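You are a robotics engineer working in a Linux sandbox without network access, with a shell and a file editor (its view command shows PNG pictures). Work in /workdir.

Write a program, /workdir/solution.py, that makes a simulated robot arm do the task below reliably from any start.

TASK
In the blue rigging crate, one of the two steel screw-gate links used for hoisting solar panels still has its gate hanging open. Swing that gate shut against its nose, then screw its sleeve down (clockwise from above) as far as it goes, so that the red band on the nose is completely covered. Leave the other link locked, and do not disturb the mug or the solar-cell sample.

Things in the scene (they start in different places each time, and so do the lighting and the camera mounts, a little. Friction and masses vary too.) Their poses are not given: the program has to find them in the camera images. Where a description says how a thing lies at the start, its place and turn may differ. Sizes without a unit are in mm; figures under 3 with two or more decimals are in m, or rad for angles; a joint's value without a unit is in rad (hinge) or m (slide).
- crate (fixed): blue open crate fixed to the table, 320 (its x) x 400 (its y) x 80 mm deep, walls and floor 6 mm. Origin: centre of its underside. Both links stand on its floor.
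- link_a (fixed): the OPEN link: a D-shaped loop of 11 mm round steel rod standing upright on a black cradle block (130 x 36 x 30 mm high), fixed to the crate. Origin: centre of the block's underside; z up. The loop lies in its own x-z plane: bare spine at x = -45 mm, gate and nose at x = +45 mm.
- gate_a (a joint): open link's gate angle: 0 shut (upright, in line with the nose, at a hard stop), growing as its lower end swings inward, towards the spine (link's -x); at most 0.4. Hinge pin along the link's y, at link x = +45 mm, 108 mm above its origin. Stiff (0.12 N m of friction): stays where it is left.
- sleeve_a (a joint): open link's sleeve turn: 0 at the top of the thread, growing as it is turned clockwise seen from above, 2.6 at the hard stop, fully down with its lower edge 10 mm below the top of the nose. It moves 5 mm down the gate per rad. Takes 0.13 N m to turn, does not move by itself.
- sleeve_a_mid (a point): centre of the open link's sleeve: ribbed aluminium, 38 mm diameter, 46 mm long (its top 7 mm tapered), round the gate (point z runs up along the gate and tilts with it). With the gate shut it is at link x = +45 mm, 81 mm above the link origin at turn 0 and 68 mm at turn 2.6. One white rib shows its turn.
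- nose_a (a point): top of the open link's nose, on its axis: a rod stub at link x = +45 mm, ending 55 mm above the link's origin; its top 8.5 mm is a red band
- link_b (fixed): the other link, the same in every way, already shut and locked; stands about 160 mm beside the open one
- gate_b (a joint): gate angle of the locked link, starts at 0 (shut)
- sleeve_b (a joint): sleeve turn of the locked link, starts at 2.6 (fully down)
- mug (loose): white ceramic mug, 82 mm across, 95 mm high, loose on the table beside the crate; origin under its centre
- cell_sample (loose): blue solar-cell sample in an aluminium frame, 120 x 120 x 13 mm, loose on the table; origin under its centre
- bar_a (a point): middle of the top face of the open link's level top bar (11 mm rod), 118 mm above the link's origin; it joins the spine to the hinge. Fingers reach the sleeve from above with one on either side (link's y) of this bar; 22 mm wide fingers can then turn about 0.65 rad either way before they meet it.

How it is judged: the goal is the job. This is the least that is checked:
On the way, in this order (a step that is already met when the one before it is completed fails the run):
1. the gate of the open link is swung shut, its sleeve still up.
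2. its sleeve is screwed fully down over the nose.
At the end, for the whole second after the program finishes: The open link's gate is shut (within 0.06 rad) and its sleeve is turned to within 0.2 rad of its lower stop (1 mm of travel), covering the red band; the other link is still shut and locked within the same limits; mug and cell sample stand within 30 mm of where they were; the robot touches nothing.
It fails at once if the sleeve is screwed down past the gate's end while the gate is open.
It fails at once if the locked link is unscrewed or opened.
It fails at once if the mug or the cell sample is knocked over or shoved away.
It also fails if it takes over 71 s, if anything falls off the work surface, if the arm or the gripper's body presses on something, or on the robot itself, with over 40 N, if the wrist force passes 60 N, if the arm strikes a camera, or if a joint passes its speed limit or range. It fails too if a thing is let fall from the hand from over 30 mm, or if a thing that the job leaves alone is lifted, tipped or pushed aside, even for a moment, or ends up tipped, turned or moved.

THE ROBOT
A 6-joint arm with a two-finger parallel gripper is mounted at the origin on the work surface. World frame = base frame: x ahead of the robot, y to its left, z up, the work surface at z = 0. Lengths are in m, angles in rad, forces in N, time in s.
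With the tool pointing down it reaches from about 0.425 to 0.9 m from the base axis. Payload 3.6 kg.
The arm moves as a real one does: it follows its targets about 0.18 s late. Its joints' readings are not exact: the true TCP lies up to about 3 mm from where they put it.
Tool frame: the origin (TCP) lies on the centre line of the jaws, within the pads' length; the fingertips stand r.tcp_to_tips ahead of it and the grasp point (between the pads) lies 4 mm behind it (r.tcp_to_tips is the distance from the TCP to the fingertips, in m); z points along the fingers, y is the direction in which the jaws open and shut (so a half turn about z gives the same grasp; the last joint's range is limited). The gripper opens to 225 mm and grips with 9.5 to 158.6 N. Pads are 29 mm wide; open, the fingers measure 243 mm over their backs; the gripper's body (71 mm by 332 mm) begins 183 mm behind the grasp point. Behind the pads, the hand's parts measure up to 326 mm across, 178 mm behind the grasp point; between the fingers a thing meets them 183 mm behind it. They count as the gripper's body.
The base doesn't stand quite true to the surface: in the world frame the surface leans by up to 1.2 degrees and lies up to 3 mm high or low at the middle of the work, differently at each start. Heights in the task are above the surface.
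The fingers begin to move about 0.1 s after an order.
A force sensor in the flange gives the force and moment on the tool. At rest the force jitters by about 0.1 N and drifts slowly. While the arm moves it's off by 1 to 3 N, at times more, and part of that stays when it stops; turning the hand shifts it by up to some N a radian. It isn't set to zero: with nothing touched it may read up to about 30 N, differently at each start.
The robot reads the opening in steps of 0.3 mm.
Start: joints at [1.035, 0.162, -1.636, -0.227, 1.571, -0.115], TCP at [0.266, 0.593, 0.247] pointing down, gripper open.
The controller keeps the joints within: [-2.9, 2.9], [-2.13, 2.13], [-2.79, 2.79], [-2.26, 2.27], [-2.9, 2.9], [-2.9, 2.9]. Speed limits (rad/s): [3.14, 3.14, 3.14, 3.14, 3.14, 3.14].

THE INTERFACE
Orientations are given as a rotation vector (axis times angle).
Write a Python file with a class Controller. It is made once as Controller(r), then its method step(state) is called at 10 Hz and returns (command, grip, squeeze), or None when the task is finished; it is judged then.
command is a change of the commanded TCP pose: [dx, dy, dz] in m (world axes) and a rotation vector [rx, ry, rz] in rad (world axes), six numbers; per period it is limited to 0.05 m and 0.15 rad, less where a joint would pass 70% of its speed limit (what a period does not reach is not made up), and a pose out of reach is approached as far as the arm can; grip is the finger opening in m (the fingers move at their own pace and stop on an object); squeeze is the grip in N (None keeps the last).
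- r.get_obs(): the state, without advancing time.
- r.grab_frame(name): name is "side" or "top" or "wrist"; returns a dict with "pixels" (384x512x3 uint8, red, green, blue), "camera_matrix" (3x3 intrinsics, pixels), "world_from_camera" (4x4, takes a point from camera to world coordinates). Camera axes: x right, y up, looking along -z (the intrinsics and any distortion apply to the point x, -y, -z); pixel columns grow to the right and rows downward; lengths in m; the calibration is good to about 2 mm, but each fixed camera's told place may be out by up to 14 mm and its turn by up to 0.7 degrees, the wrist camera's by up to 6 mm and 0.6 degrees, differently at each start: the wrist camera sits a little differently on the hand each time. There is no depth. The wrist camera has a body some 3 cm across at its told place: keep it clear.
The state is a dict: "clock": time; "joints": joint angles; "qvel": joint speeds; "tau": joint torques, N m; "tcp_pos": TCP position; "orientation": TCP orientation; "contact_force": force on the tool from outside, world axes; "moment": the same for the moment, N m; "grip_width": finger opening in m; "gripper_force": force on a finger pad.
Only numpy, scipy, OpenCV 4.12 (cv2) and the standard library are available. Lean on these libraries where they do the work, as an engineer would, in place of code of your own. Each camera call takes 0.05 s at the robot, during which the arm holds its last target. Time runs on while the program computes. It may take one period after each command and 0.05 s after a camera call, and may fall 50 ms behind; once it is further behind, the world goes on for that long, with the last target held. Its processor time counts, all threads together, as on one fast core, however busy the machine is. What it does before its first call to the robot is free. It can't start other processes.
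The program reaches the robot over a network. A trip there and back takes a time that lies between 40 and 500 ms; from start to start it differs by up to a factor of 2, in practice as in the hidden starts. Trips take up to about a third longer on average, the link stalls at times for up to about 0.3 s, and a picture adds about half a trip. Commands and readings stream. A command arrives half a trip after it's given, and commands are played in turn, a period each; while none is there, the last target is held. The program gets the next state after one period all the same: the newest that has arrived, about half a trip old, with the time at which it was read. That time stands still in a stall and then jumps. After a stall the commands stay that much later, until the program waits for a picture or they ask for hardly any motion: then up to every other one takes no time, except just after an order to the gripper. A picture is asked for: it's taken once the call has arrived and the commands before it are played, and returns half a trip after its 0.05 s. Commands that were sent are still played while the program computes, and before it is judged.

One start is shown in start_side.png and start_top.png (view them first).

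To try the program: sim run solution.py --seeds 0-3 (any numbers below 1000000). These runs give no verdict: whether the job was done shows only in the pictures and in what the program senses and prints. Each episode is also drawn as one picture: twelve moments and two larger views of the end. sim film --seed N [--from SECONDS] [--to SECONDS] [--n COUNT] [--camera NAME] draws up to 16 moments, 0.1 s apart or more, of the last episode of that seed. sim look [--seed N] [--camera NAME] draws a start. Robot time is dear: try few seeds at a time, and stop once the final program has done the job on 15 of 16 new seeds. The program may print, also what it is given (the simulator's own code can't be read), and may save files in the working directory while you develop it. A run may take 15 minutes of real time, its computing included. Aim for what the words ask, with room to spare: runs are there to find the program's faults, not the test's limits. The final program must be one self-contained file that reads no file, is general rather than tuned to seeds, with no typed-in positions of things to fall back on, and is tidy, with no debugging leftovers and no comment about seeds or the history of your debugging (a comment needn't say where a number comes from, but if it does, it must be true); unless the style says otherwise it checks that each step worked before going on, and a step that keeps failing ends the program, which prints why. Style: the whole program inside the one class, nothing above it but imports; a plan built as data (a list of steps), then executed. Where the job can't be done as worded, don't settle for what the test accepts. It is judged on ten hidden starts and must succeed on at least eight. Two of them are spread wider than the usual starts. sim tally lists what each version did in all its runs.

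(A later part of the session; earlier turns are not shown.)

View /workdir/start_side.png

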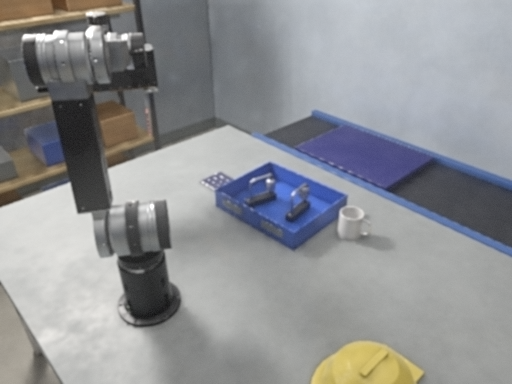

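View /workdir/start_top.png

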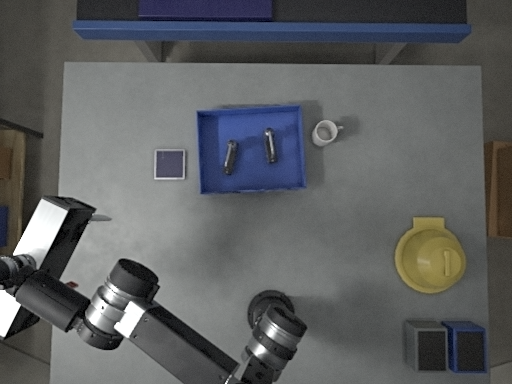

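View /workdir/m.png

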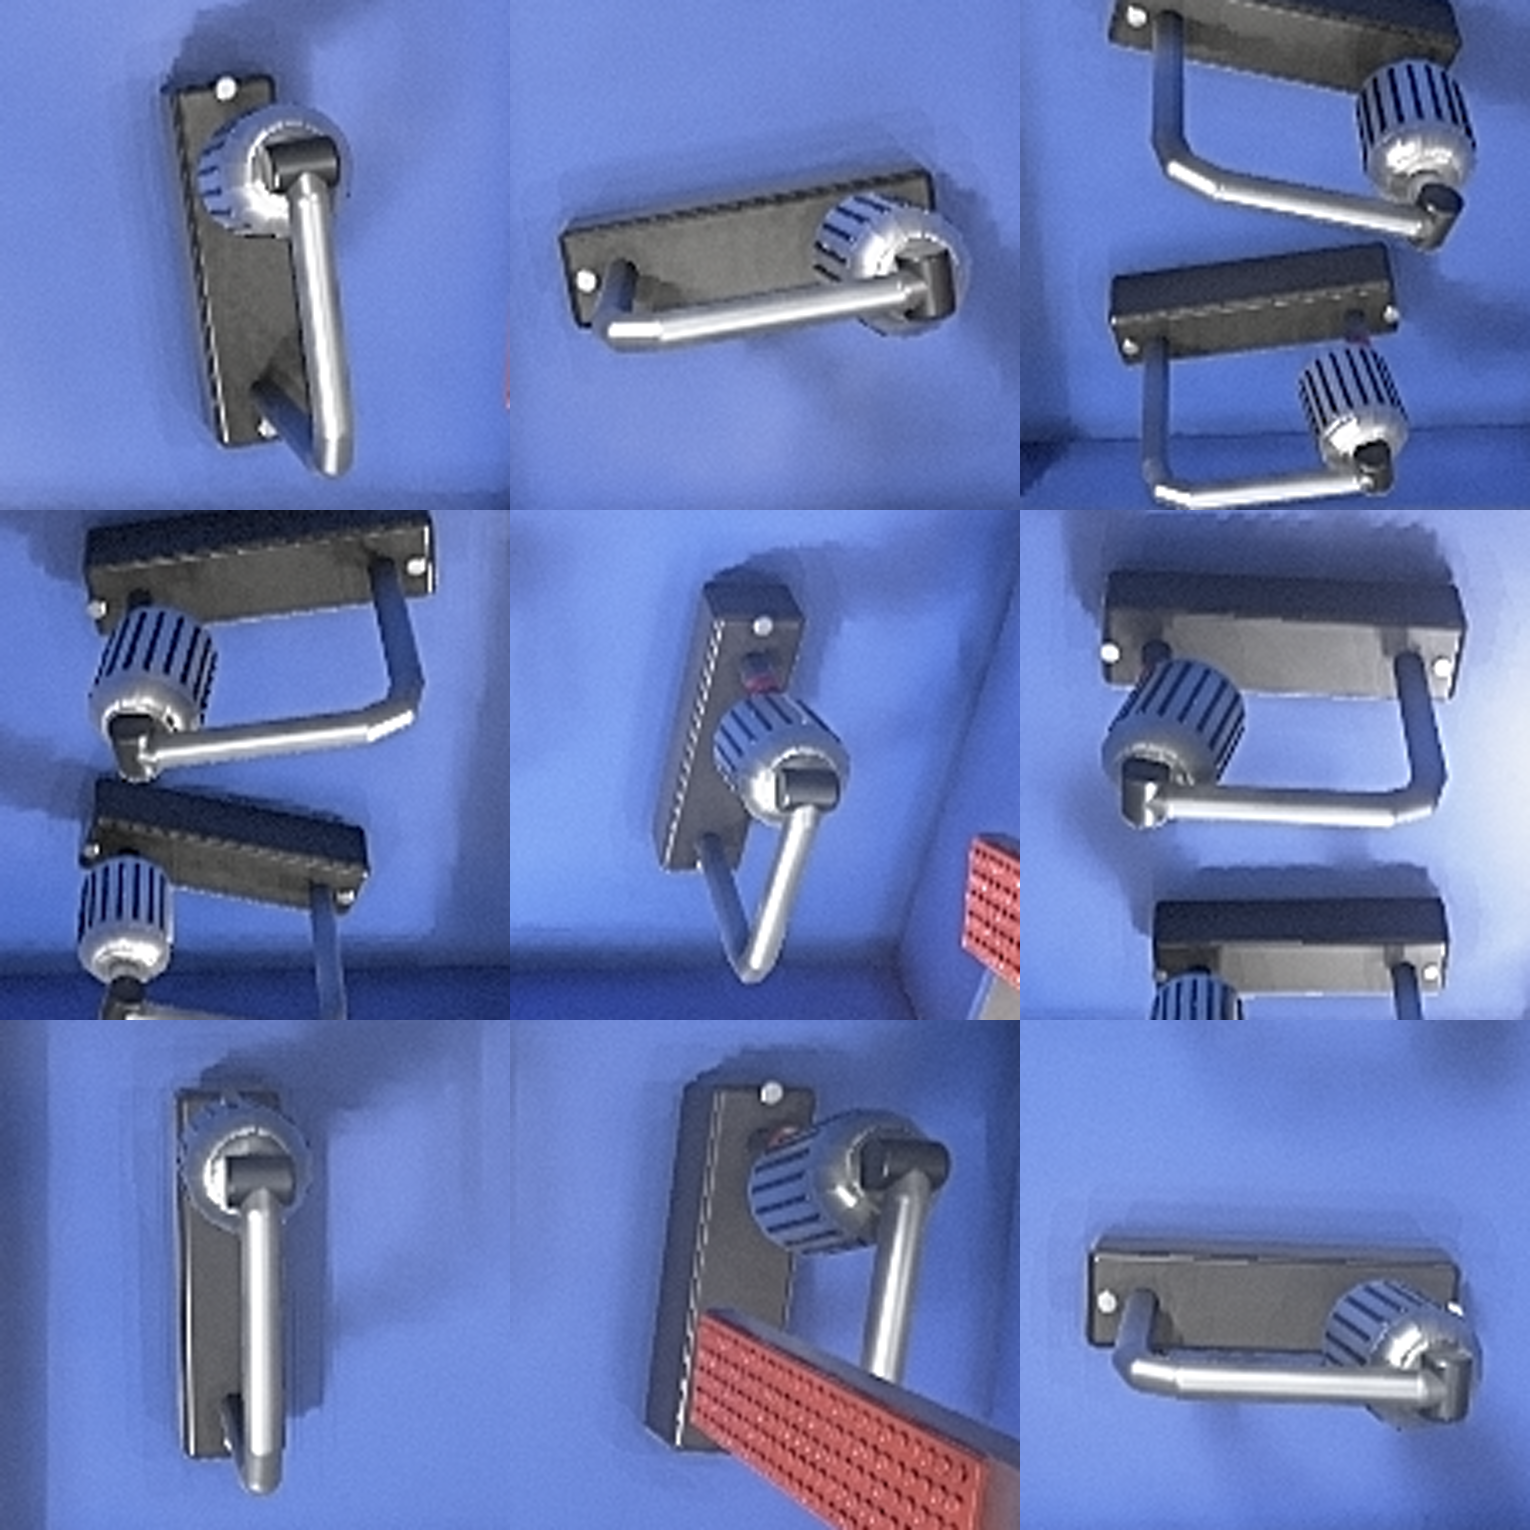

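```bash
cd /workdir; cat > vis.py <<'E'
import cv2
import numpy as np
from scipy.optimize import least_squares
from scipy.spatial.transform import Rotation


class Vision:
    CRATE_SIZE = (0.320, 0.400)
    CRATE_HEIGHT = 0.080
    CRATE_FLOOR = 0.006
    BLOCK = (0.130, 0.036, 0.030)
    HINGE = np.array([0.045, 0.0, 0.108])
    ROD_RADIUS = 0.0055
    SLEEVE_RADIUS = 0.019
    SLEEVE_PITCH = 0.005
    FULL_TURN = 2.6
    KN=(0.007,0.010)

    @staticmethod
    def rod(start, end, radius):
        """Vertices of a cylinder between two points."""
        start, end = np.array(start, float), np.array(end, float)
        across = np.linalg.svd([end - start])[2][1:]
        angle = np.linspace(0, 2 * np.pi, 32, endpoint=False)
        ring = radius * np.c_[np.cos(angle), np.sin(angle)] @ across
        return np.vstack([start + ring, end + ring])

    def link_parts(self):
        length, width, height = self.BLOCK
        rod, r = self.rod, self.ROD_RADIUS
        return {
            "knuckle": rod((0.045, -self.KN[1], 0.108), (0.045, self.KN[1], 0.108), self.KN[0]),
            "bar": rod((-0.033, 0, 0.1125), (0.045, 0, 0.1125), r),
            "bend": rod((-0.045, 0, 0.1005), (-0.033, 0, 0.1125), r),
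            "sleeve": np.vstack([rod((0.045, 0, 0.058), (0.045, 0, 0.097), self.SLEEVE_RADIUS),
                                 rod((0.045, 0, 0.097), (0.045, 0, 0.104), 0.012)]),
            "spine": rod((-0.045, 0, height), (-0.045, 0, 0.1005), r),
            "block": np.array([(x, y, z) for x in (-length / 2, length / 2)
                               for y in (-width / 2, width / 2) for z in (0, height)]),
        }

    def to_world(self, scene, link, points, on_sleeve=False):
        x, y, yaw, gate, turn = scene["links"][link]
        lift, lean_x, lean_y = scene["floor"]
        swung = (points - self.HINGE - (0, 0, self.SLEEVE_PITCH * turn)) @ cv2.Rodrigues(np.array([0, gate, 0.0]))[0].T + self.HINGE
        points = np.where(np.reshape(on_sleeve, (-1, 1)), swung, points)
        flat = points @ cv2.Rodrigues(np.array([0, 0, yaw]))[0].T + (x, y, 0) - self.crate
        return flat @ cv2.Rodrigues(np.array([lean_x, lean_y, 0.0]))[0].T + self.crate + (0, 0, self.CRATE_FLOOR + lift)

    @staticmethod
    def project(view, points, mount=np.zeros(6)):
        pose, k = view["world_from_camera"], view["camera_matrix"]
        p = ((points - pose[:3, 3]) @ pose[:3, :3] - mount[:3]) @ cv2.Rodrigues(mount[3:])[0]
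        return p[:, :2] / p[:, 2:] * (-k[0, 0], k[1, 1]) + k[:2, 2]

    def prepare(self, view, state):
        img = cv2.GaussianBlur(view["pixels"].astype(np.float32), (0, 0), 0.7)
        feat = np.dstack([img.mean(2), img[..., 2] - img[..., 0]])
        gx, gy = (cv2.Sobel(feat, cv2.CV_32F, *d, scale=1 / 8) for d in ((1, 0), (0, 1)))
        view["tensor"] = np.dstack([(gx * gx).sum(2), 2 * (gx * gy).sum(2), (gy * gy).sum(2)])
        hand = np.zeros(img.shape[:2], np.uint8)
        tool = Rotation.from_rotvec(state["orientation"])
        half = state["grip_width"] / 2
        for side in (-1, 1):
            box = [(x, side * (half + y), z) for x in (-0.022, 0.022) for y in (-0.008, 0.02) for z in (-0.15, 0.016)]
            pix = self.project(view, tool.apply(box) + state["tcp_pos"])
            cv2.fillConvexPoly(hand, cv2.convexHull(pix.astype(np.int32)), 1)
        edge = self.project(view, tool.apply([(0.0355+0.008, 0, -0.187)]) + state["tcp_pos"])
        hand[int(edge[0, 1]):] = 1
        view["hand"] = hand
        return view

    def outline(self, view, scene, link):
        hidden = view["hand"].copy()
        found = []
        for name, vertices in self.parts.items():
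            pix = self.project(view, self.to_world(scene, link, vertices, name == "sleeve"), scene["mount"])
            hull = cv2.convexHull(pix.astype(np.float32), returnPoints=False)[:, 0]
            loop = np.r_[hull, hull[0]]
            edges = np.diff(pix[loop], axis=0)
            run = np.r_[0, np.cumsum(np.hypot(*edges.T))]
            at = np.arange(1, run[-1], 2.5)
            i = np.searchsorted(run, at) - 1
            share = ((at - run[i]) / (run[i + 1] - run[i]))[:, None]
            points = vertices[loop[i]] * (1 - share) + vertices[loop[i + 1]] * share
            normals = edges[i][:, ::-1] * (1, -1) / (run[i + 1] - run[i])[:, None]
            u, v = np.rint(pix[loop[i]] + share * edges[i]).astype(int).T
            keep = (u > 3) & (u < hidden.shape[1] - 4) & (v > 3) & (v < hidden.shape[0] - 4)
            keep[keep] = hidden[v[keep], u[keep]] == 0
            if name in ("bar", "bend", "spine"):
                keep &= (run[i + 1] - run[i]) > 4
            found.append((points[keep], normals[keep], np.full(keep.sum(), name == "sleeve"), np.full(keep.sum(), name)))
            shape = [np.rint(pix[hull]).astype(np.int32)]
            cv2.fillPoly(hidden, shape, 1)
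            cv2.polylines(hidden, shape, True, 1, 3)
        points, normals, on_sleeve, names = map(np.concatenate, zip(*found))
        self.names=names
        return points, normals, on_sleeve, self.project(view, self.to_world(scene, link, points, on_sleeve), scene["mount"])

    @staticmethod
    def edge_strength(view, pix, normals):
        t = cv2.remap(view["tensor"], pix.astype(np.float32), None, cv2.INTER_LINEAR)
        nx, ny = normals.T[:, :, None]
        return np.sqrt(np.maximum(t[..., 0] * nx * nx + t[..., 1] * nx * ny + t[..., 2] * ny * ny, 0))

    def best_shift(self, view, pix, normals, reach):
        shifts = np.mgrid[-reach:reach + 1, -reach:reach + 1].reshape(2, -1).T
        score = np.tanh(self.edge_strength(view, pix[:, None] + shifts, normals) / 20).mean(0)
        return shifts[score.argmax()], score.max()

    def fit(self, scene, views, rounds):
        def unpack(x):
            return {"mount": x[:6], "floor": x[6:9], "links": x[9:].reshape(2, 5)}
        for shift_reach, edge_reach in rounds:
            matches = []
            for view in views:
                for link in (0, 1):
                    points, normals, on_sleeve, pix = self.outline(view, scene, link)
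                    if len(points) < 60:
                        continue
                    if shift_reach:
                        pix = pix + self.best_shift(view, pix, normals, shift_reach)[0]
                    steps = np.arange(-edge_reach, edge_reach + 0.1, 0.25)
                    strength = self.edge_strength(view, pix[:, None] + steps[:, None] * normals[:, None], normals)
                    peak = np.zeros_like(strength, bool)
                    peak[:, 1:-1] = (strength[:, 1:-1] >= strength[:, :-2]) & (strength[:, 1:-1] > strength[:, 2:])
                    merit = peak * strength * np.exp(-0.5 * (steps / edge_reach * 1.5) ** 2)
                    weight = np.tanh(merit.max(1) / 12)
                    matches.append((view, link, points, on_sleeve, normals * weight[:, None], pix + steps[merit.argmax(1), None] * normals))
            start = np.r_[scene["mount"], scene["floor"], scene["links"].ravel()]
            spread = np.r_[[0.004] * 3, [0.007] * 3, 0.004, 0.012, 0.012]
            def residuals(x):
                s = unpack(x)
                misses = [((self.project(view, self.to_world(s, link, points, on_sleeve), s["mount"]) - target) * normals).sum(1)
                          for view, link, points, on_sleeve, normals, target in matches]
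                miss = np.concatenate(misses)
                return np.r_[np.arcsinh(miss / 0.7) * 0.7, 2 * x[:9] / spread, (x[9:] - start[9:]) * np.tile([10, 10, 1, 1, 0.2], 2)]
            res = least_squares(residuals, start, method="lm", x_scale="jac", max_nfev=4)
            scene = unpack(res.x)
        self.rms=np.sqrt(np.mean(res.fun**2))
        return scene

    def find_crate(self, view):
        blue = cv2.inRange(cv2.cvtColor(view["pixels"], cv2.COLOR_RGB2HSV), (100, 90, 30), (125, 255, 255))
        pose, k = view["world_from_camera"], view["camera_matrix"]
        candidates = []
        for contour in cv2.findContours(blue, cv2.RETR_EXTERNAL, cv2.CHAIN_APPROX_SIMPLE)[0]:
            rays = np.c_[(contour[:, 0] - k[:2, 2]) / (k[0, 0], -k[1, 1]), -np.ones(len(contour))] @ pose[:3, :3].T
            rim = pose[:2, 3] + rays[:, :2] * (self.CRATE_HEIGHT - pose[2, 3]) / rays[:, 2:]
            centre, size, angle = cv2.minAreaRect(rim.astype(np.float32))
            yaw = np.radians(angle) + (np.pi / 2 if size[0] > size[1] else 0)
            candidates.append((np.abs(np.sort(size) - self.CRATE_SIZE).sum(), centre, yaw))
        misfit, centre, yaw = min(candidates)
        self.crate = np.array([*centre, 0.0])
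        self.crate_yaw = (yaw + np.pi / 2) % np.pi - np.pi / 2
        return misfit

    def find_links(self, view):
        cell = 0.002
        grid = np.mgrid[-0.16:0.16:cell, -0.2:0.2:cell].transpose(1, 2, 0)
        ground = Rotation.from_euler("z", self.crate_yaw).apply(np.dstack([grid, np.full(grid.shape[:2], self.CRATE_FLOOR + self.BLOCK[2])]).reshape(-1, 3)) + self.crate
        pix = self.project(view, ground).reshape(grid.shape).astype(np.float32)
        img = view["pixels"].astype(np.float32)
        blue = np.clip(img[..., 2] - img[..., 0], 0, None) + 0.5*img[...,2]
        blue[view["hand"] > 0] = np.median(cv2.remap(blue, pix, None, cv2.INTER_LINEAR))
        plan = cv2.remap(blue, pix, None, cv2.INTER_LINEAR, borderMode=cv2.BORDER_REPLICATE)
        u, v = np.mgrid[-42:43, -42:43] * cell
        angles = np.radians(np.arange(-90, 90, 5))
        scores = []
        for a in angles:
            along, across = np.abs(u * np.cos(a) + v * np.sin(a)), v * np.cos(a) - u * np.sin(a)
            inside = (along < 0.065) & (np.abs(across) < 0.018)
            ring = (along < 0.078) & (np.abs(across) < 0.04) & ~inside
            scores.append(np.minimum(*[cv2.filter2D(plan, -1, (half / half.sum() - inside / inside.sum()).astype(np.float32)) for half in (ring & (across > 0), ring & (across < 0))]))
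        scores = np.array(scores) * (np.abs(grid) < (0.11, 0.15)).all(2)
        scene = {"mount": np.zeros(6), "floor": np.zeros(3), "links": np.zeros((2, 5))}
        for link in (0, 1):
            a, i, j = np.unravel_index(scores.argmax(), scores.shape)
            sc=scores.max()
            scores[:, np.linalg.norm(grid - grid[i, j], axis=2) < 0.1] = 0
            x, y, _ = ground.reshape(*plan.shape, 3)[i, j]
            trials = []
            for flip in (0, np.pi):
                for tweak in np.radians(np.arange(-8, 9, 2)):
                    scene["links"][link] = x, y, self.crate_yaw + angles[a] + flip + tweak, 0.15, 1.3
                    _, normals, _, pix = self.outline(view, scene, link)
                    trials.append((self.best_shift(view, pix, normals, 9)[1], tuple(scene["links"][link])))
            scene["links"][link] = max(trials)[1]
            print('  cand',round(sc,1),np.round([max(trials[:9])[0],max(trials[9:])[0]],3),scene["links"][link])
        return scene
E
cat > t1.py <<'E'
import pickle,sys,time
from vis import *
np.set_printoptions(precision=4,suppress=True,linewidth=160)
def draw(V,views,scene,out,links=(0,1)):
    tiles=[]
    for v in views:
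        for l in links:
            _,_,_,pix=V.outline(v,scene,l)
            if len(pix)<60: continue
            c=((pix.max(0)+pix.min(0))/2).astype(int); S=3
            im=cv2.warpAffine(v['pixels'][...,::-1].copy(),np.array([[S,0,190-S*c[0]],[0,S,190-S*c[1]]],float),(380,380),flags=cv2.INTER_CUBIC)
            for p in pix: cv2.circle(im,tuple(np.rint(((p-c)*S+190)*16).astype(int)),14,(0,255,0),-1,cv2.LINE_AA,4)
            tiles.append(im)
    while len(tiles)%4: tiles.append(tiles[0]*0)
    cv2.imwrite(out,np.vstack([np.hstack(tiles[i:i+4]) for i in range(0,len(tiles),4)]))
if __name__=='__main__':
  for fn,out in (('d/s_6109.pk','m.png'),('d/s_4992.pk','m2.png')):
    fr,log=pickle.load(open(fn,'rb'))
    V=Vision(); V.parts=V.link_parts(); V.find_crate(fr[0])
    views=[V.prepare(f,f['st']) for f in fr[3:]]
    t=time.process_time(); sc=V.find_links(views[0]); print(time.process_time()-t)
    sc=V.fit(sc,views[:1],[(9,3),(0,3)]); print(sc,V.rms,time.process_time()-t)
    sc=V.fit(sc,views,[(12,3),(4,4),(0,4),(0,3),(0,2),(0,2)]); print(sc,V.rms,time.process_time()-t)
    draw(V,views,sc,out)
E
OMP_NUM_THREADS=1 python3 t1.py
```

View /workdir/m.png

```text
  cand 103.7 [0.691 0.583] [ 0.6521 -0.0107 -0.8204  0.15    1.3   ]
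  cand 85.3 [0.657 0.529] [ 0.5605 -0.1422 -0.4015  0.15    1.3   ]
2.7324642199999998
{'mount': array([ 0.    , -0.0006,  0.0031,  0.0018, -0.001 , -0.0002]), 'floor': array([-0.0031,  0.0059,  0.0052]), 'links': array([[ 0.654 , -0.0096, -0.8249,  0.0555,  2.3063],
       [ 0.5583, -0.1444, -0.4076,  0.1641,  3.6233]])} 0.616083075662056 2.9786593889999997
{'mount': array([-0.0036,  0.0003,  0.0082,  0.0034, -0.0076, -0.0144]), 'floor': array([ 0.0031, -0.0008,  0.0096]), 'links': array([[ 0.6564, -0.0116, -0.8415,  0.004 ,  2.1992],
       [ 0.5602, -0.1442, -0.3883,  0.1809,  0.8554]])} 0.5555105999204328 7.430210496000001
  cand 85.4 [0.614 0.563] [0.4593 0.0792 0.4527 0.15   1.3   ]
  cand 64.1 [0.49  0.447] [ 0.5376 -0.0608  0.313   0.15    1.3   ]
1.8054764370000012
{'mount': array([ 0.    , -0.0004,  0.002 ,  0.0001, -0.0024, -0.0005]), 'floor': array([-0.002 ,  0.0053,  0.0044]), 'links': array([[ 0.4554,  0.0887,  0.4529,  0.1869,  4.0377],
       [ 0.5378, -0.0587,  0.3238,  0.1887,  1.862 ]])} 0.6363859219643577 1.9999236190000005
{'mount': array([ 0.0034,  0.0015,  0.008 , -0.    , -0.0008, -0.0133]), 'floor': array([ 0.0011, -0.0007,  0.0243]), 'links': array([[ 0.4587,  0.0838,  0.4612,  0.169 ,  6.0094],
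       [ 0.54  , -0.0623,  0.3849,  0.251 ,  0.2106]])} 0.5004506768116026 6.976224052999999
```

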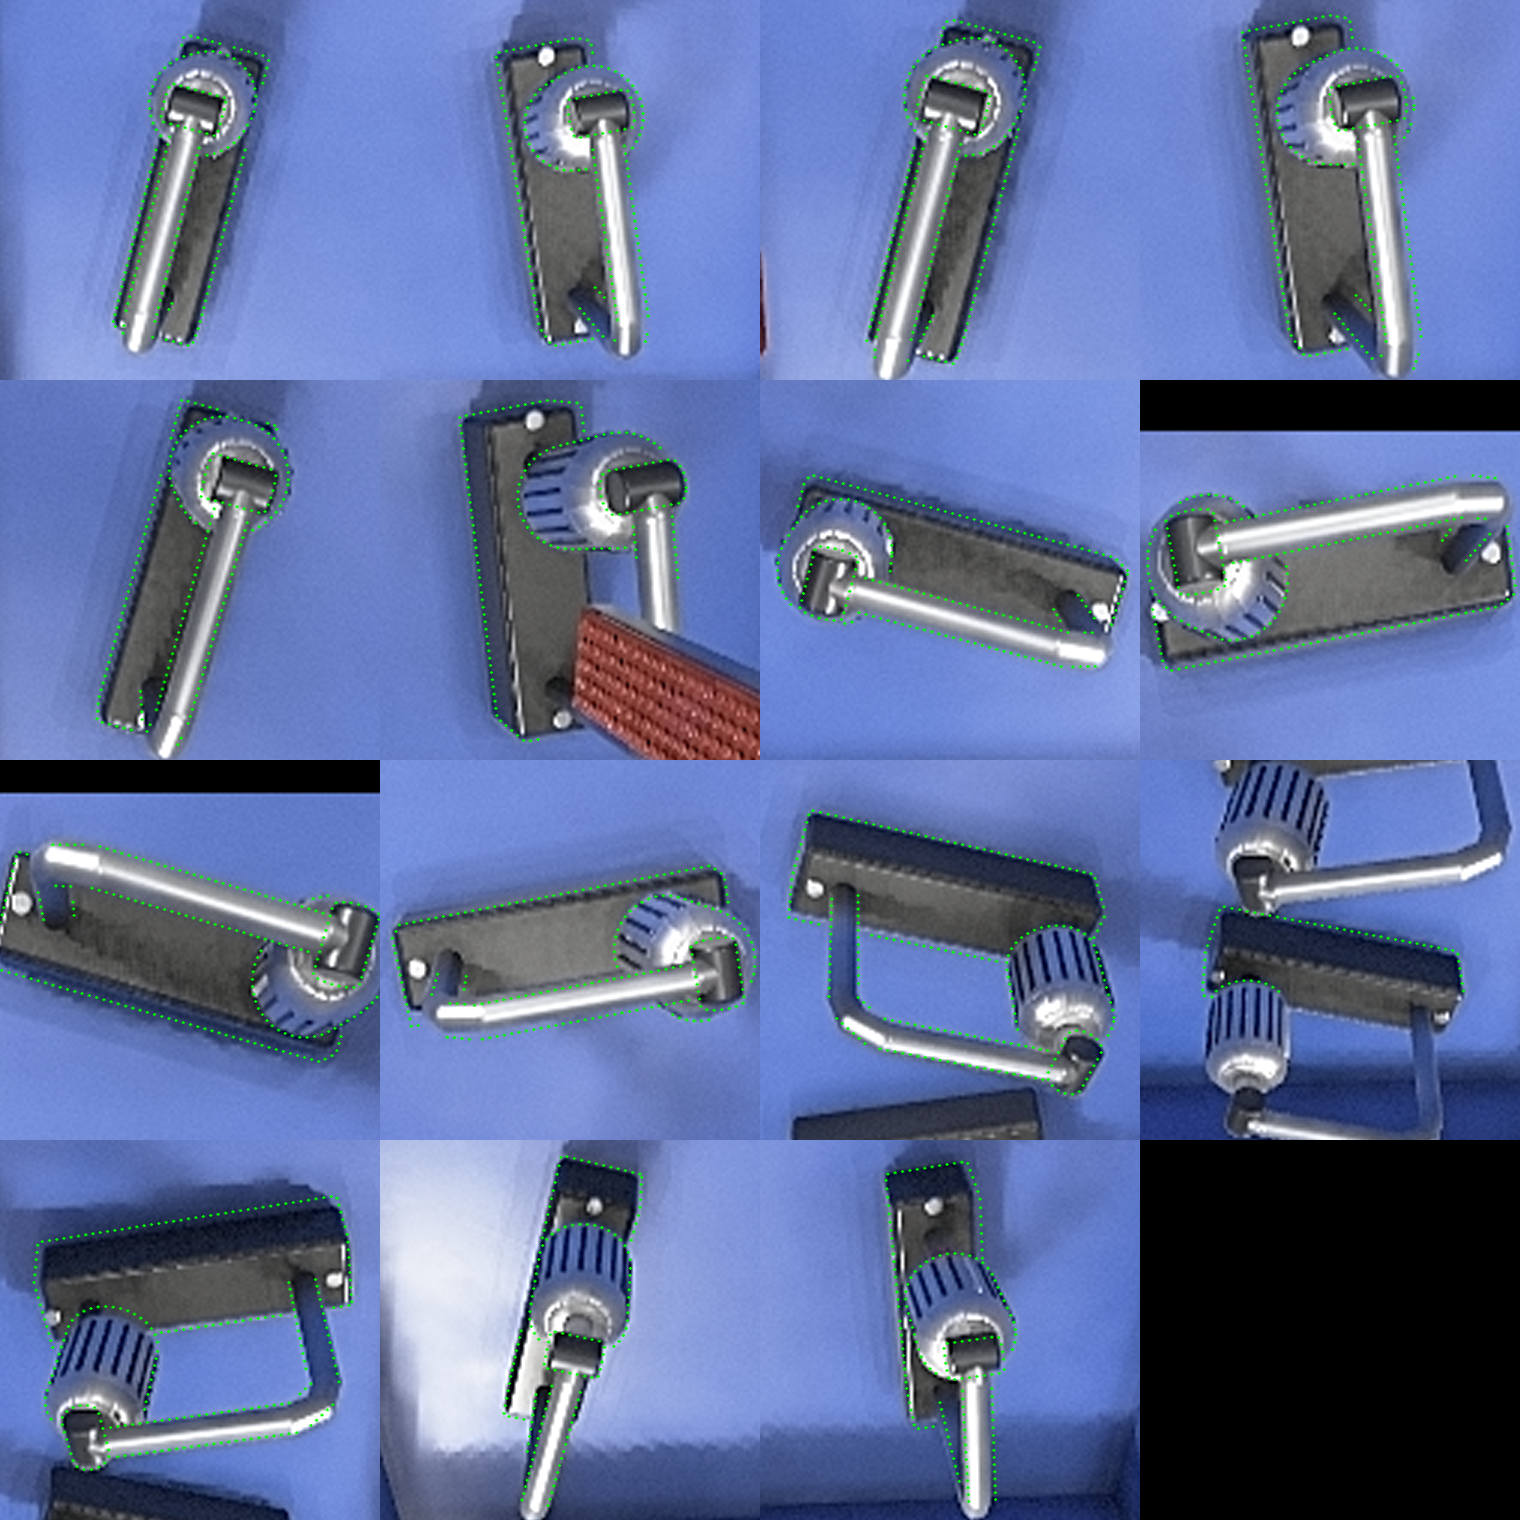

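```bash
cd /workdir; cat > t2.py <<'E'
import pickle,cv2,numpy as np
for fn in ('d/s_6109.pk','d/s_4992.pk'):
    fr,log=pickle.load(open(fn,'rb'))
    print(fr[3]['camera_matrix'][[0,0,1],[0,2,2]])
    for k in (3,4):
        im=fr[k]['pixels'].astype(float); b=im[...,2]-im[...,0]
        xs=np.arange(125,435); ys=[]
        for x in xs:
            c=b[25:90,x-2:x+3].mean(1); i=np.argmax(c>45); ys.append(25+i-1+(45-c[i-1])/(c[i]-c[i-1]))
        p=np.polyfit(xs-256,ys,2); print('rim',p, 'sag over 310px',p[0]*155**2)
    for k in (6,7):
        im=fr[k]['pixels'].astype(float); b=im[...,2]-im[...,0]
        for side in (0,1):
            rows=np.arange(5,205); xx=[]
            for y in rows:
                c=b[y-2:y+3].mean(0); c=c[::-1] if side else c; c=c[40:]; i=np.argmax(c>45); xx.append(40+i-1+(45-c[i-1])/(c[i]-c[i-1]))
            p=np.polyfit(rows,xx,2); print(' side',side,p[0]*100**2,np.mean(xx))
    im=fr[3]['pixels'].astype(float).mean(2); xs=np.r_[100:490]; ys=[]
    for x in xs:
        c=-np.diff(im[300:325,x-2:x+3].mean(1)); i=c.argmax(); ys.append(i+0.5*(c[i-1]-c[i+1])/(c[i-1]-2*c[i]+c[i+1]))
    p=np.polyfit(xs-256,ys,2);print('body',p,p[0]*200**2)
    for f in fr[3:]:
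        from scipy.spatial.transform import Rotation as R
        T=np.eye(4);T[:3,:3]=R.from_rotvec(f['st']['orientation']).as_matrix();T[:3,3]=f['st']['tcp_pos']
        X=np.linalg.inv(T)@f['world_from_camera']; print(X[:3,3].round(4),R.from_matrix(X[:3,:3]).as_rotvec().round(4))
E
python3 t2.py
```

```text
[371.89387368 248.49776711 197.20422999]
rim [-2.41198868e-06 -3.03720809e-02  5.82934141e+01] sag over 310px -0.057948028082568506
rim [-2.95841905e-06 -3.04593731e-02  5.06010622e+01] sag over 310px -0.07107601771748591
 side 0 -0.14512660879118677 112.56878524368031
 side 1 0.7835524860521361 74.52113457765122
 side 0 0.8270846586415531 99.91432872603946
 side 1 0.02259151096776638 87.01948997008611
body [-5.06984946e-05  4.79411063e-03  1.49537018e+01] -2.0279397831674073
[ 0.0817 -0.0216 -0.2851] [2.1171 2.1183 0.2085]
[ 0.0819 -0.0217 -0.2855] [2.1174 2.1187 0.2082]
[ 0.0818 -0.0214 -0.2851] [2.117  2.1185 0.2085]
[ 0.0818 -0.0216 -0.2851] [2.1172 2.1183 0.2086]
[ 0.0818 -0.0216 -0.2851] [2.117  2.1185 0.2086]
[ 0.0813 -0.0215 -0.2853] [2.1173 2.1189 0.2077]
[ 0.0818 -0.0216 -0.2851] [2.1171 2.1183 0.2084]
[ 0.0817 -0.0214 -0.2852] [2.1169 2.1189 0.2088]
[371.89387368 248.49776711 197.20422999]
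rim [ 1.57008238e-05 -8.92721626e-03  5.38820791e+01] sag over 310px 0.3772122906174896
rim [ 1.13593007e-05 -6.78685106e-03  4.62426972e+01] sag over 310px 0.27290719934337154
 side 0 0.03193210100601107 106.02559994237753
 side 1 0.10225754137123945 81.4706495014822
 side 0 0.08526744139504566 99.9804245214888
 side 1 0.10646947744232128 87.88414520802031
body [-2.62153853e-06 -3.44288718e-03  1.05760171e+01] -0.10486154124917421
[ 0.0817 -0.0217 -0.2851] [2.117  2.1184 0.2086]
[ 0.0819 -0.0215 -0.2856] [2.1172 2.1186 0.2076]
[ 0.0818 -0.0214 -0.2851] [2.1171 2.1183 0.2084]
[ 0.0818 -0.0216 -0.2851] [2.117  2.1184 0.2085]
[ 0.0818 -0.0216 -0.2851] [2.1171 2.1185 0.2086]
[ 0.0815 -0.0216 -0.2852] [2.1169 2.1188 0.2077]
[ 0.0817 -0.0216 -0.2851] [2.1171 2.1183 0.2084]
[ 0.0818 -0.0216 -0.2851] [2.117  2.1184 0.2087]
```

```bash
cd /workdir; python3 - <<'E'
s=open('vis.py').read()
a=s.index("            start = np.r_[scene"); b=s.index("    def find_crate")
s=s[:a]+'''            now = np.r_[scene["mount"], scene["floor"], scene["links"].ravel(), scene.get("f",0)]
            prior = np.r_[np.zeros(9), now[9:-1],0]
            spread = np.r_[[0.004] * 3, [0.007] * 3, 0.004, 0.012, 0.012, [0.05, 0.05, 0.5, 0.3, 2] * 2, self.FS] / 3
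            def misses(x):
                s = unpack(x)
                return np.concatenate([((self.project(view, self.to_world(s, link, points, on_sleeve), s["mount"], s["f"]) - target) * normals).sum(1)
                          for view, link, points, on_sleeve, normals, target in matches])
            miss, slope = misses(now), approx_fprime(now, misses, 1e-6)
            change = np.zeros_like(now)
            for _ in range(6):
                weight = 1 / (1 + ((miss + slope @ change) / (edge_reach / 3)) ** 2)
                change = np.linalg.solve(slope.T * weight @ slope + np.diag(spread ** -2), (prior - now) / spread ** 2 - slope.T * weight @ miss)
            scene = unpack(now + change)
        self.rms=np.median(np.abs(miss+slope@change))
        return scene

'''+s[b:]
s=s.replace('x[9:].reshape(2, 5)}','x[9:19].reshape(2, 5), "f":x[19]}').replace("import least_squares","import approx_fprime")
s=s.replace("mount=np.zeros(6)):","mount=np.zeros(6),f=0):").replace("(-k[0, 0], k[1, 1]) +","(-k[0, 0], k[1, 1])*(1+f) +").replace('scene["mount"])','scene["mount"],scene.get("f",0))')
s=s.replace("    KN=","    FS=1e-6\n    KN=")
s=s.replace('''        feat = np.dstack([img.mean(2), img[..., 2] - img[..., 0]])''','''        feat = np.dstack([img[..., 2], img[..., 2] - img[..., 0]])''')
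open('vis.py','w').write(s)
s=open('t1.py').read()
s=s.replace("    draw(V,views,sc,out)","""    sc=V.fit(sc,views,[(0,2)]*6); print(sc,V.rms,time.process_time()-t)
    draw(V,views,sc,out)
    V.FS=0.1
    sc=V.fit(sc,views,[(0,2)]*8); print(sc,V.rms,time.process_time()-t)""")
open('t1.py','w').write(s)
E
OMP_NUM_THREADS=1 python3 t1.py
```

View /workdir/m.png

```text
  cand 103.7 [0.715 0.606] [ 0.6521 -0.0107 -0.8204  0.15    1.3   ]
  cand 85.3 [0.717 0.57 ] [ 0.5605 -0.1422 -0.4015  0.15    1.3   ]
2.000114769
{'mount': array([ 0.    , -0.0004,  0.0019,  0.0002, -0.0008, -0.0002]), 'floor': array([-0.0019,  0.0028,  0.0007]), 'links': array([[ 0.6538, -0.0101, -0.8299,  0.0463,  1.4543],
       [ 0.5589, -0.1439, -0.4044,  0.1898,  2.8289]]), 'f': np.float64(-4.2963129021325145e-11)} 0.532964339427598 2.101248283
{'mount': array([-0.0023,  0.0005,  0.0026,  0.0049, -0.0048, -0.0121]), 'floor': array([0.0009, 0.0046, 0.0065]), 'links': array([[ 0.6558, -0.0115, -0.8402,  0.0022,  2.1871],
       [ 0.5609, -0.1431, -0.37  ,  0.1877,  0.5125]]), 'f': np.float64(-4.92078982817091e-11)} 0.40894506718909573 4.310386854
{'mount': array([-0.002 ,  0.0002,  0.0019,  0.0057, -0.0042, -0.0117]), 'floor': array([0.0008, 0.0075, 0.0044]), 'links': array([[ 0.656 , -0.0114, -0.8391,  0.0038,  2.2545],
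       [ 0.5612, -0.1428, -0.3583,  0.1859,  0.2367]]), 'f': np.float64(-6.601708318627902e-11)} 0.43413804012295415 6.219762967
{'mount': array([-0.0021,  0.0005, -0.    ,  0.0048, -0.0043, -0.0122]), 'floor': array([0.0011, 0.0085, 0.0038]), 'links': array([[ 0.6561, -0.0111, -0.8398,  0.0007,  2.2228],
       [ 0.5611, -0.1429, -0.3585,  0.1861,  0.2534]]), 'f': np.float64(-0.008140088089026625)} 0.45527824447744397 9.624854949
  cand 85.4 [0.633 0.575] [0.4593 0.0792 0.4527 0.15   1.3   ]
  cand 64.1 [0.521 0.481] [ 0.5376 -0.0608  0.313   0.15    1.3   ]
1.9946809820000002
{'mount': array([ 0.    , -0.0002,  0.0012,  0.0012, -0.0012, -0.0002]), 'floor': array([-0.0012,  0.0011,  0.0054]), 'links': array([[ 0.4559,  0.0885,  0.4409,  0.1188,  1.8914],
       [ 0.5379, -0.0557,  0.3162,  0.2331,  1.0506]]), 'f': np.float64(-2.6380822129754607e-11)} 0.5986185542295774 2.063542526000001
{'mount': array([ 0.0049, -0.0011,  0.0049,  0.0057,  0.0023, -0.0088]), 'floor': array([0.0004, 0.0004, 0.0175]), 'links': array([[ 0.459 ,  0.0838,  0.4555,  0.0025,  2.4766],
       [ 0.5401, -0.0612,  0.3884,  0.278 ,  0.082 ]]), 'f': np.float64(-1.0362244122093705e-10)} 0.35624208635524235 3.8922729300000007
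{'mount': array([ 0.0047, -0.0015,  0.0047,  0.0068,  0.0019, -0.0089]), 'floor': array([ 0.0004, -0.    ,  0.0168]), 'links': array([[ 0.4591,  0.0836,  0.4556,  0.0028,  2.4844],
       [ 0.5401, -0.0611,  0.3895,  0.2788,  0.0567]]), 'f': np.float64(-1.0151264117408759e-10)} 0.35879922640611384 5.087789656000002
{'mount': array([ 0.005 , -0.0014,  0.0017,  0.0058,  0.0026, -0.0091]), 'floor': array([0.0013, 0.0003, 0.0178]), 'links': array([[ 0.4589,  0.0838,  0.4549, -0.0017,  2.5101],
       [ 0.5402, -0.0614,  0.3898,  0.28  , -0.0028]]), 'f': np.float64(-0.013631111393432474)} 0.3647136732014472 7.992256639000001
```

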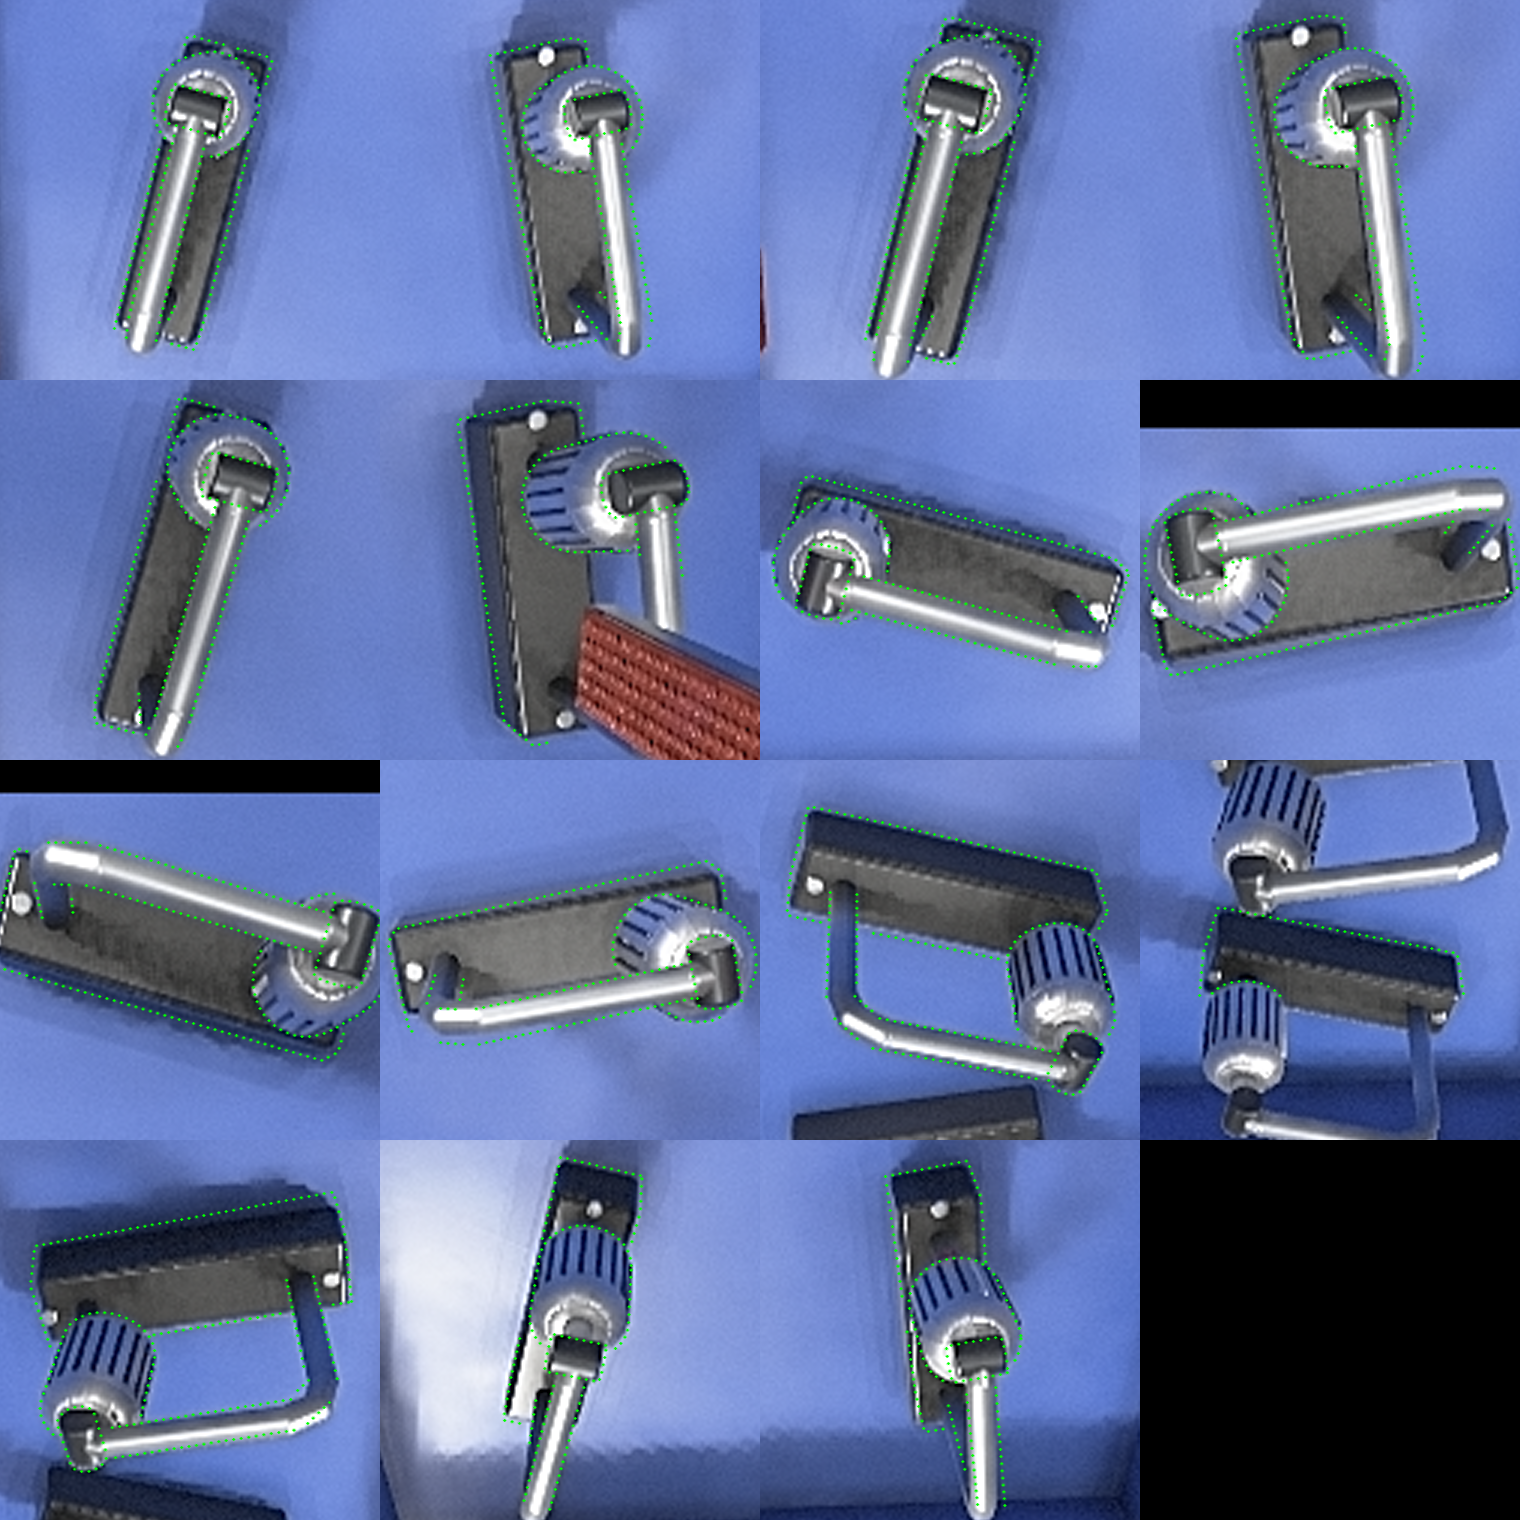

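View /workdir/m2.png

```bash
cd /workdir; python3 -c "
import pickle,cv2,numpy as np
a=pickle.load(open('d/s_6109.pk','rb'))[0];b=pickle.load(open('d/s_4992.pk','rb'))[0]
rows=[]
for f,x,y in ((a[7],265,200),(b[9],265,190),(b[5],290,210),(a[10],215,190)):
    im=f['pixels'][y-70:y+70,x-70:x+70].astype(np.float32)
    R,G,B=im.transpose(2,0,1)
    fs=[B,(B-R)*2,(B-R)/(B+R+10)*500,np.log((B+5)/20)*100]
    rows.append(np.hstack([cv2.resize(np.clip(q,0,255).astype(np.uint8),(380,380),interpolation=cv2.INTER_CUBIC) for q in fs]))
cv2.imwrite('m.png',np.vstack(rows))"
```

View /workdir/m.png

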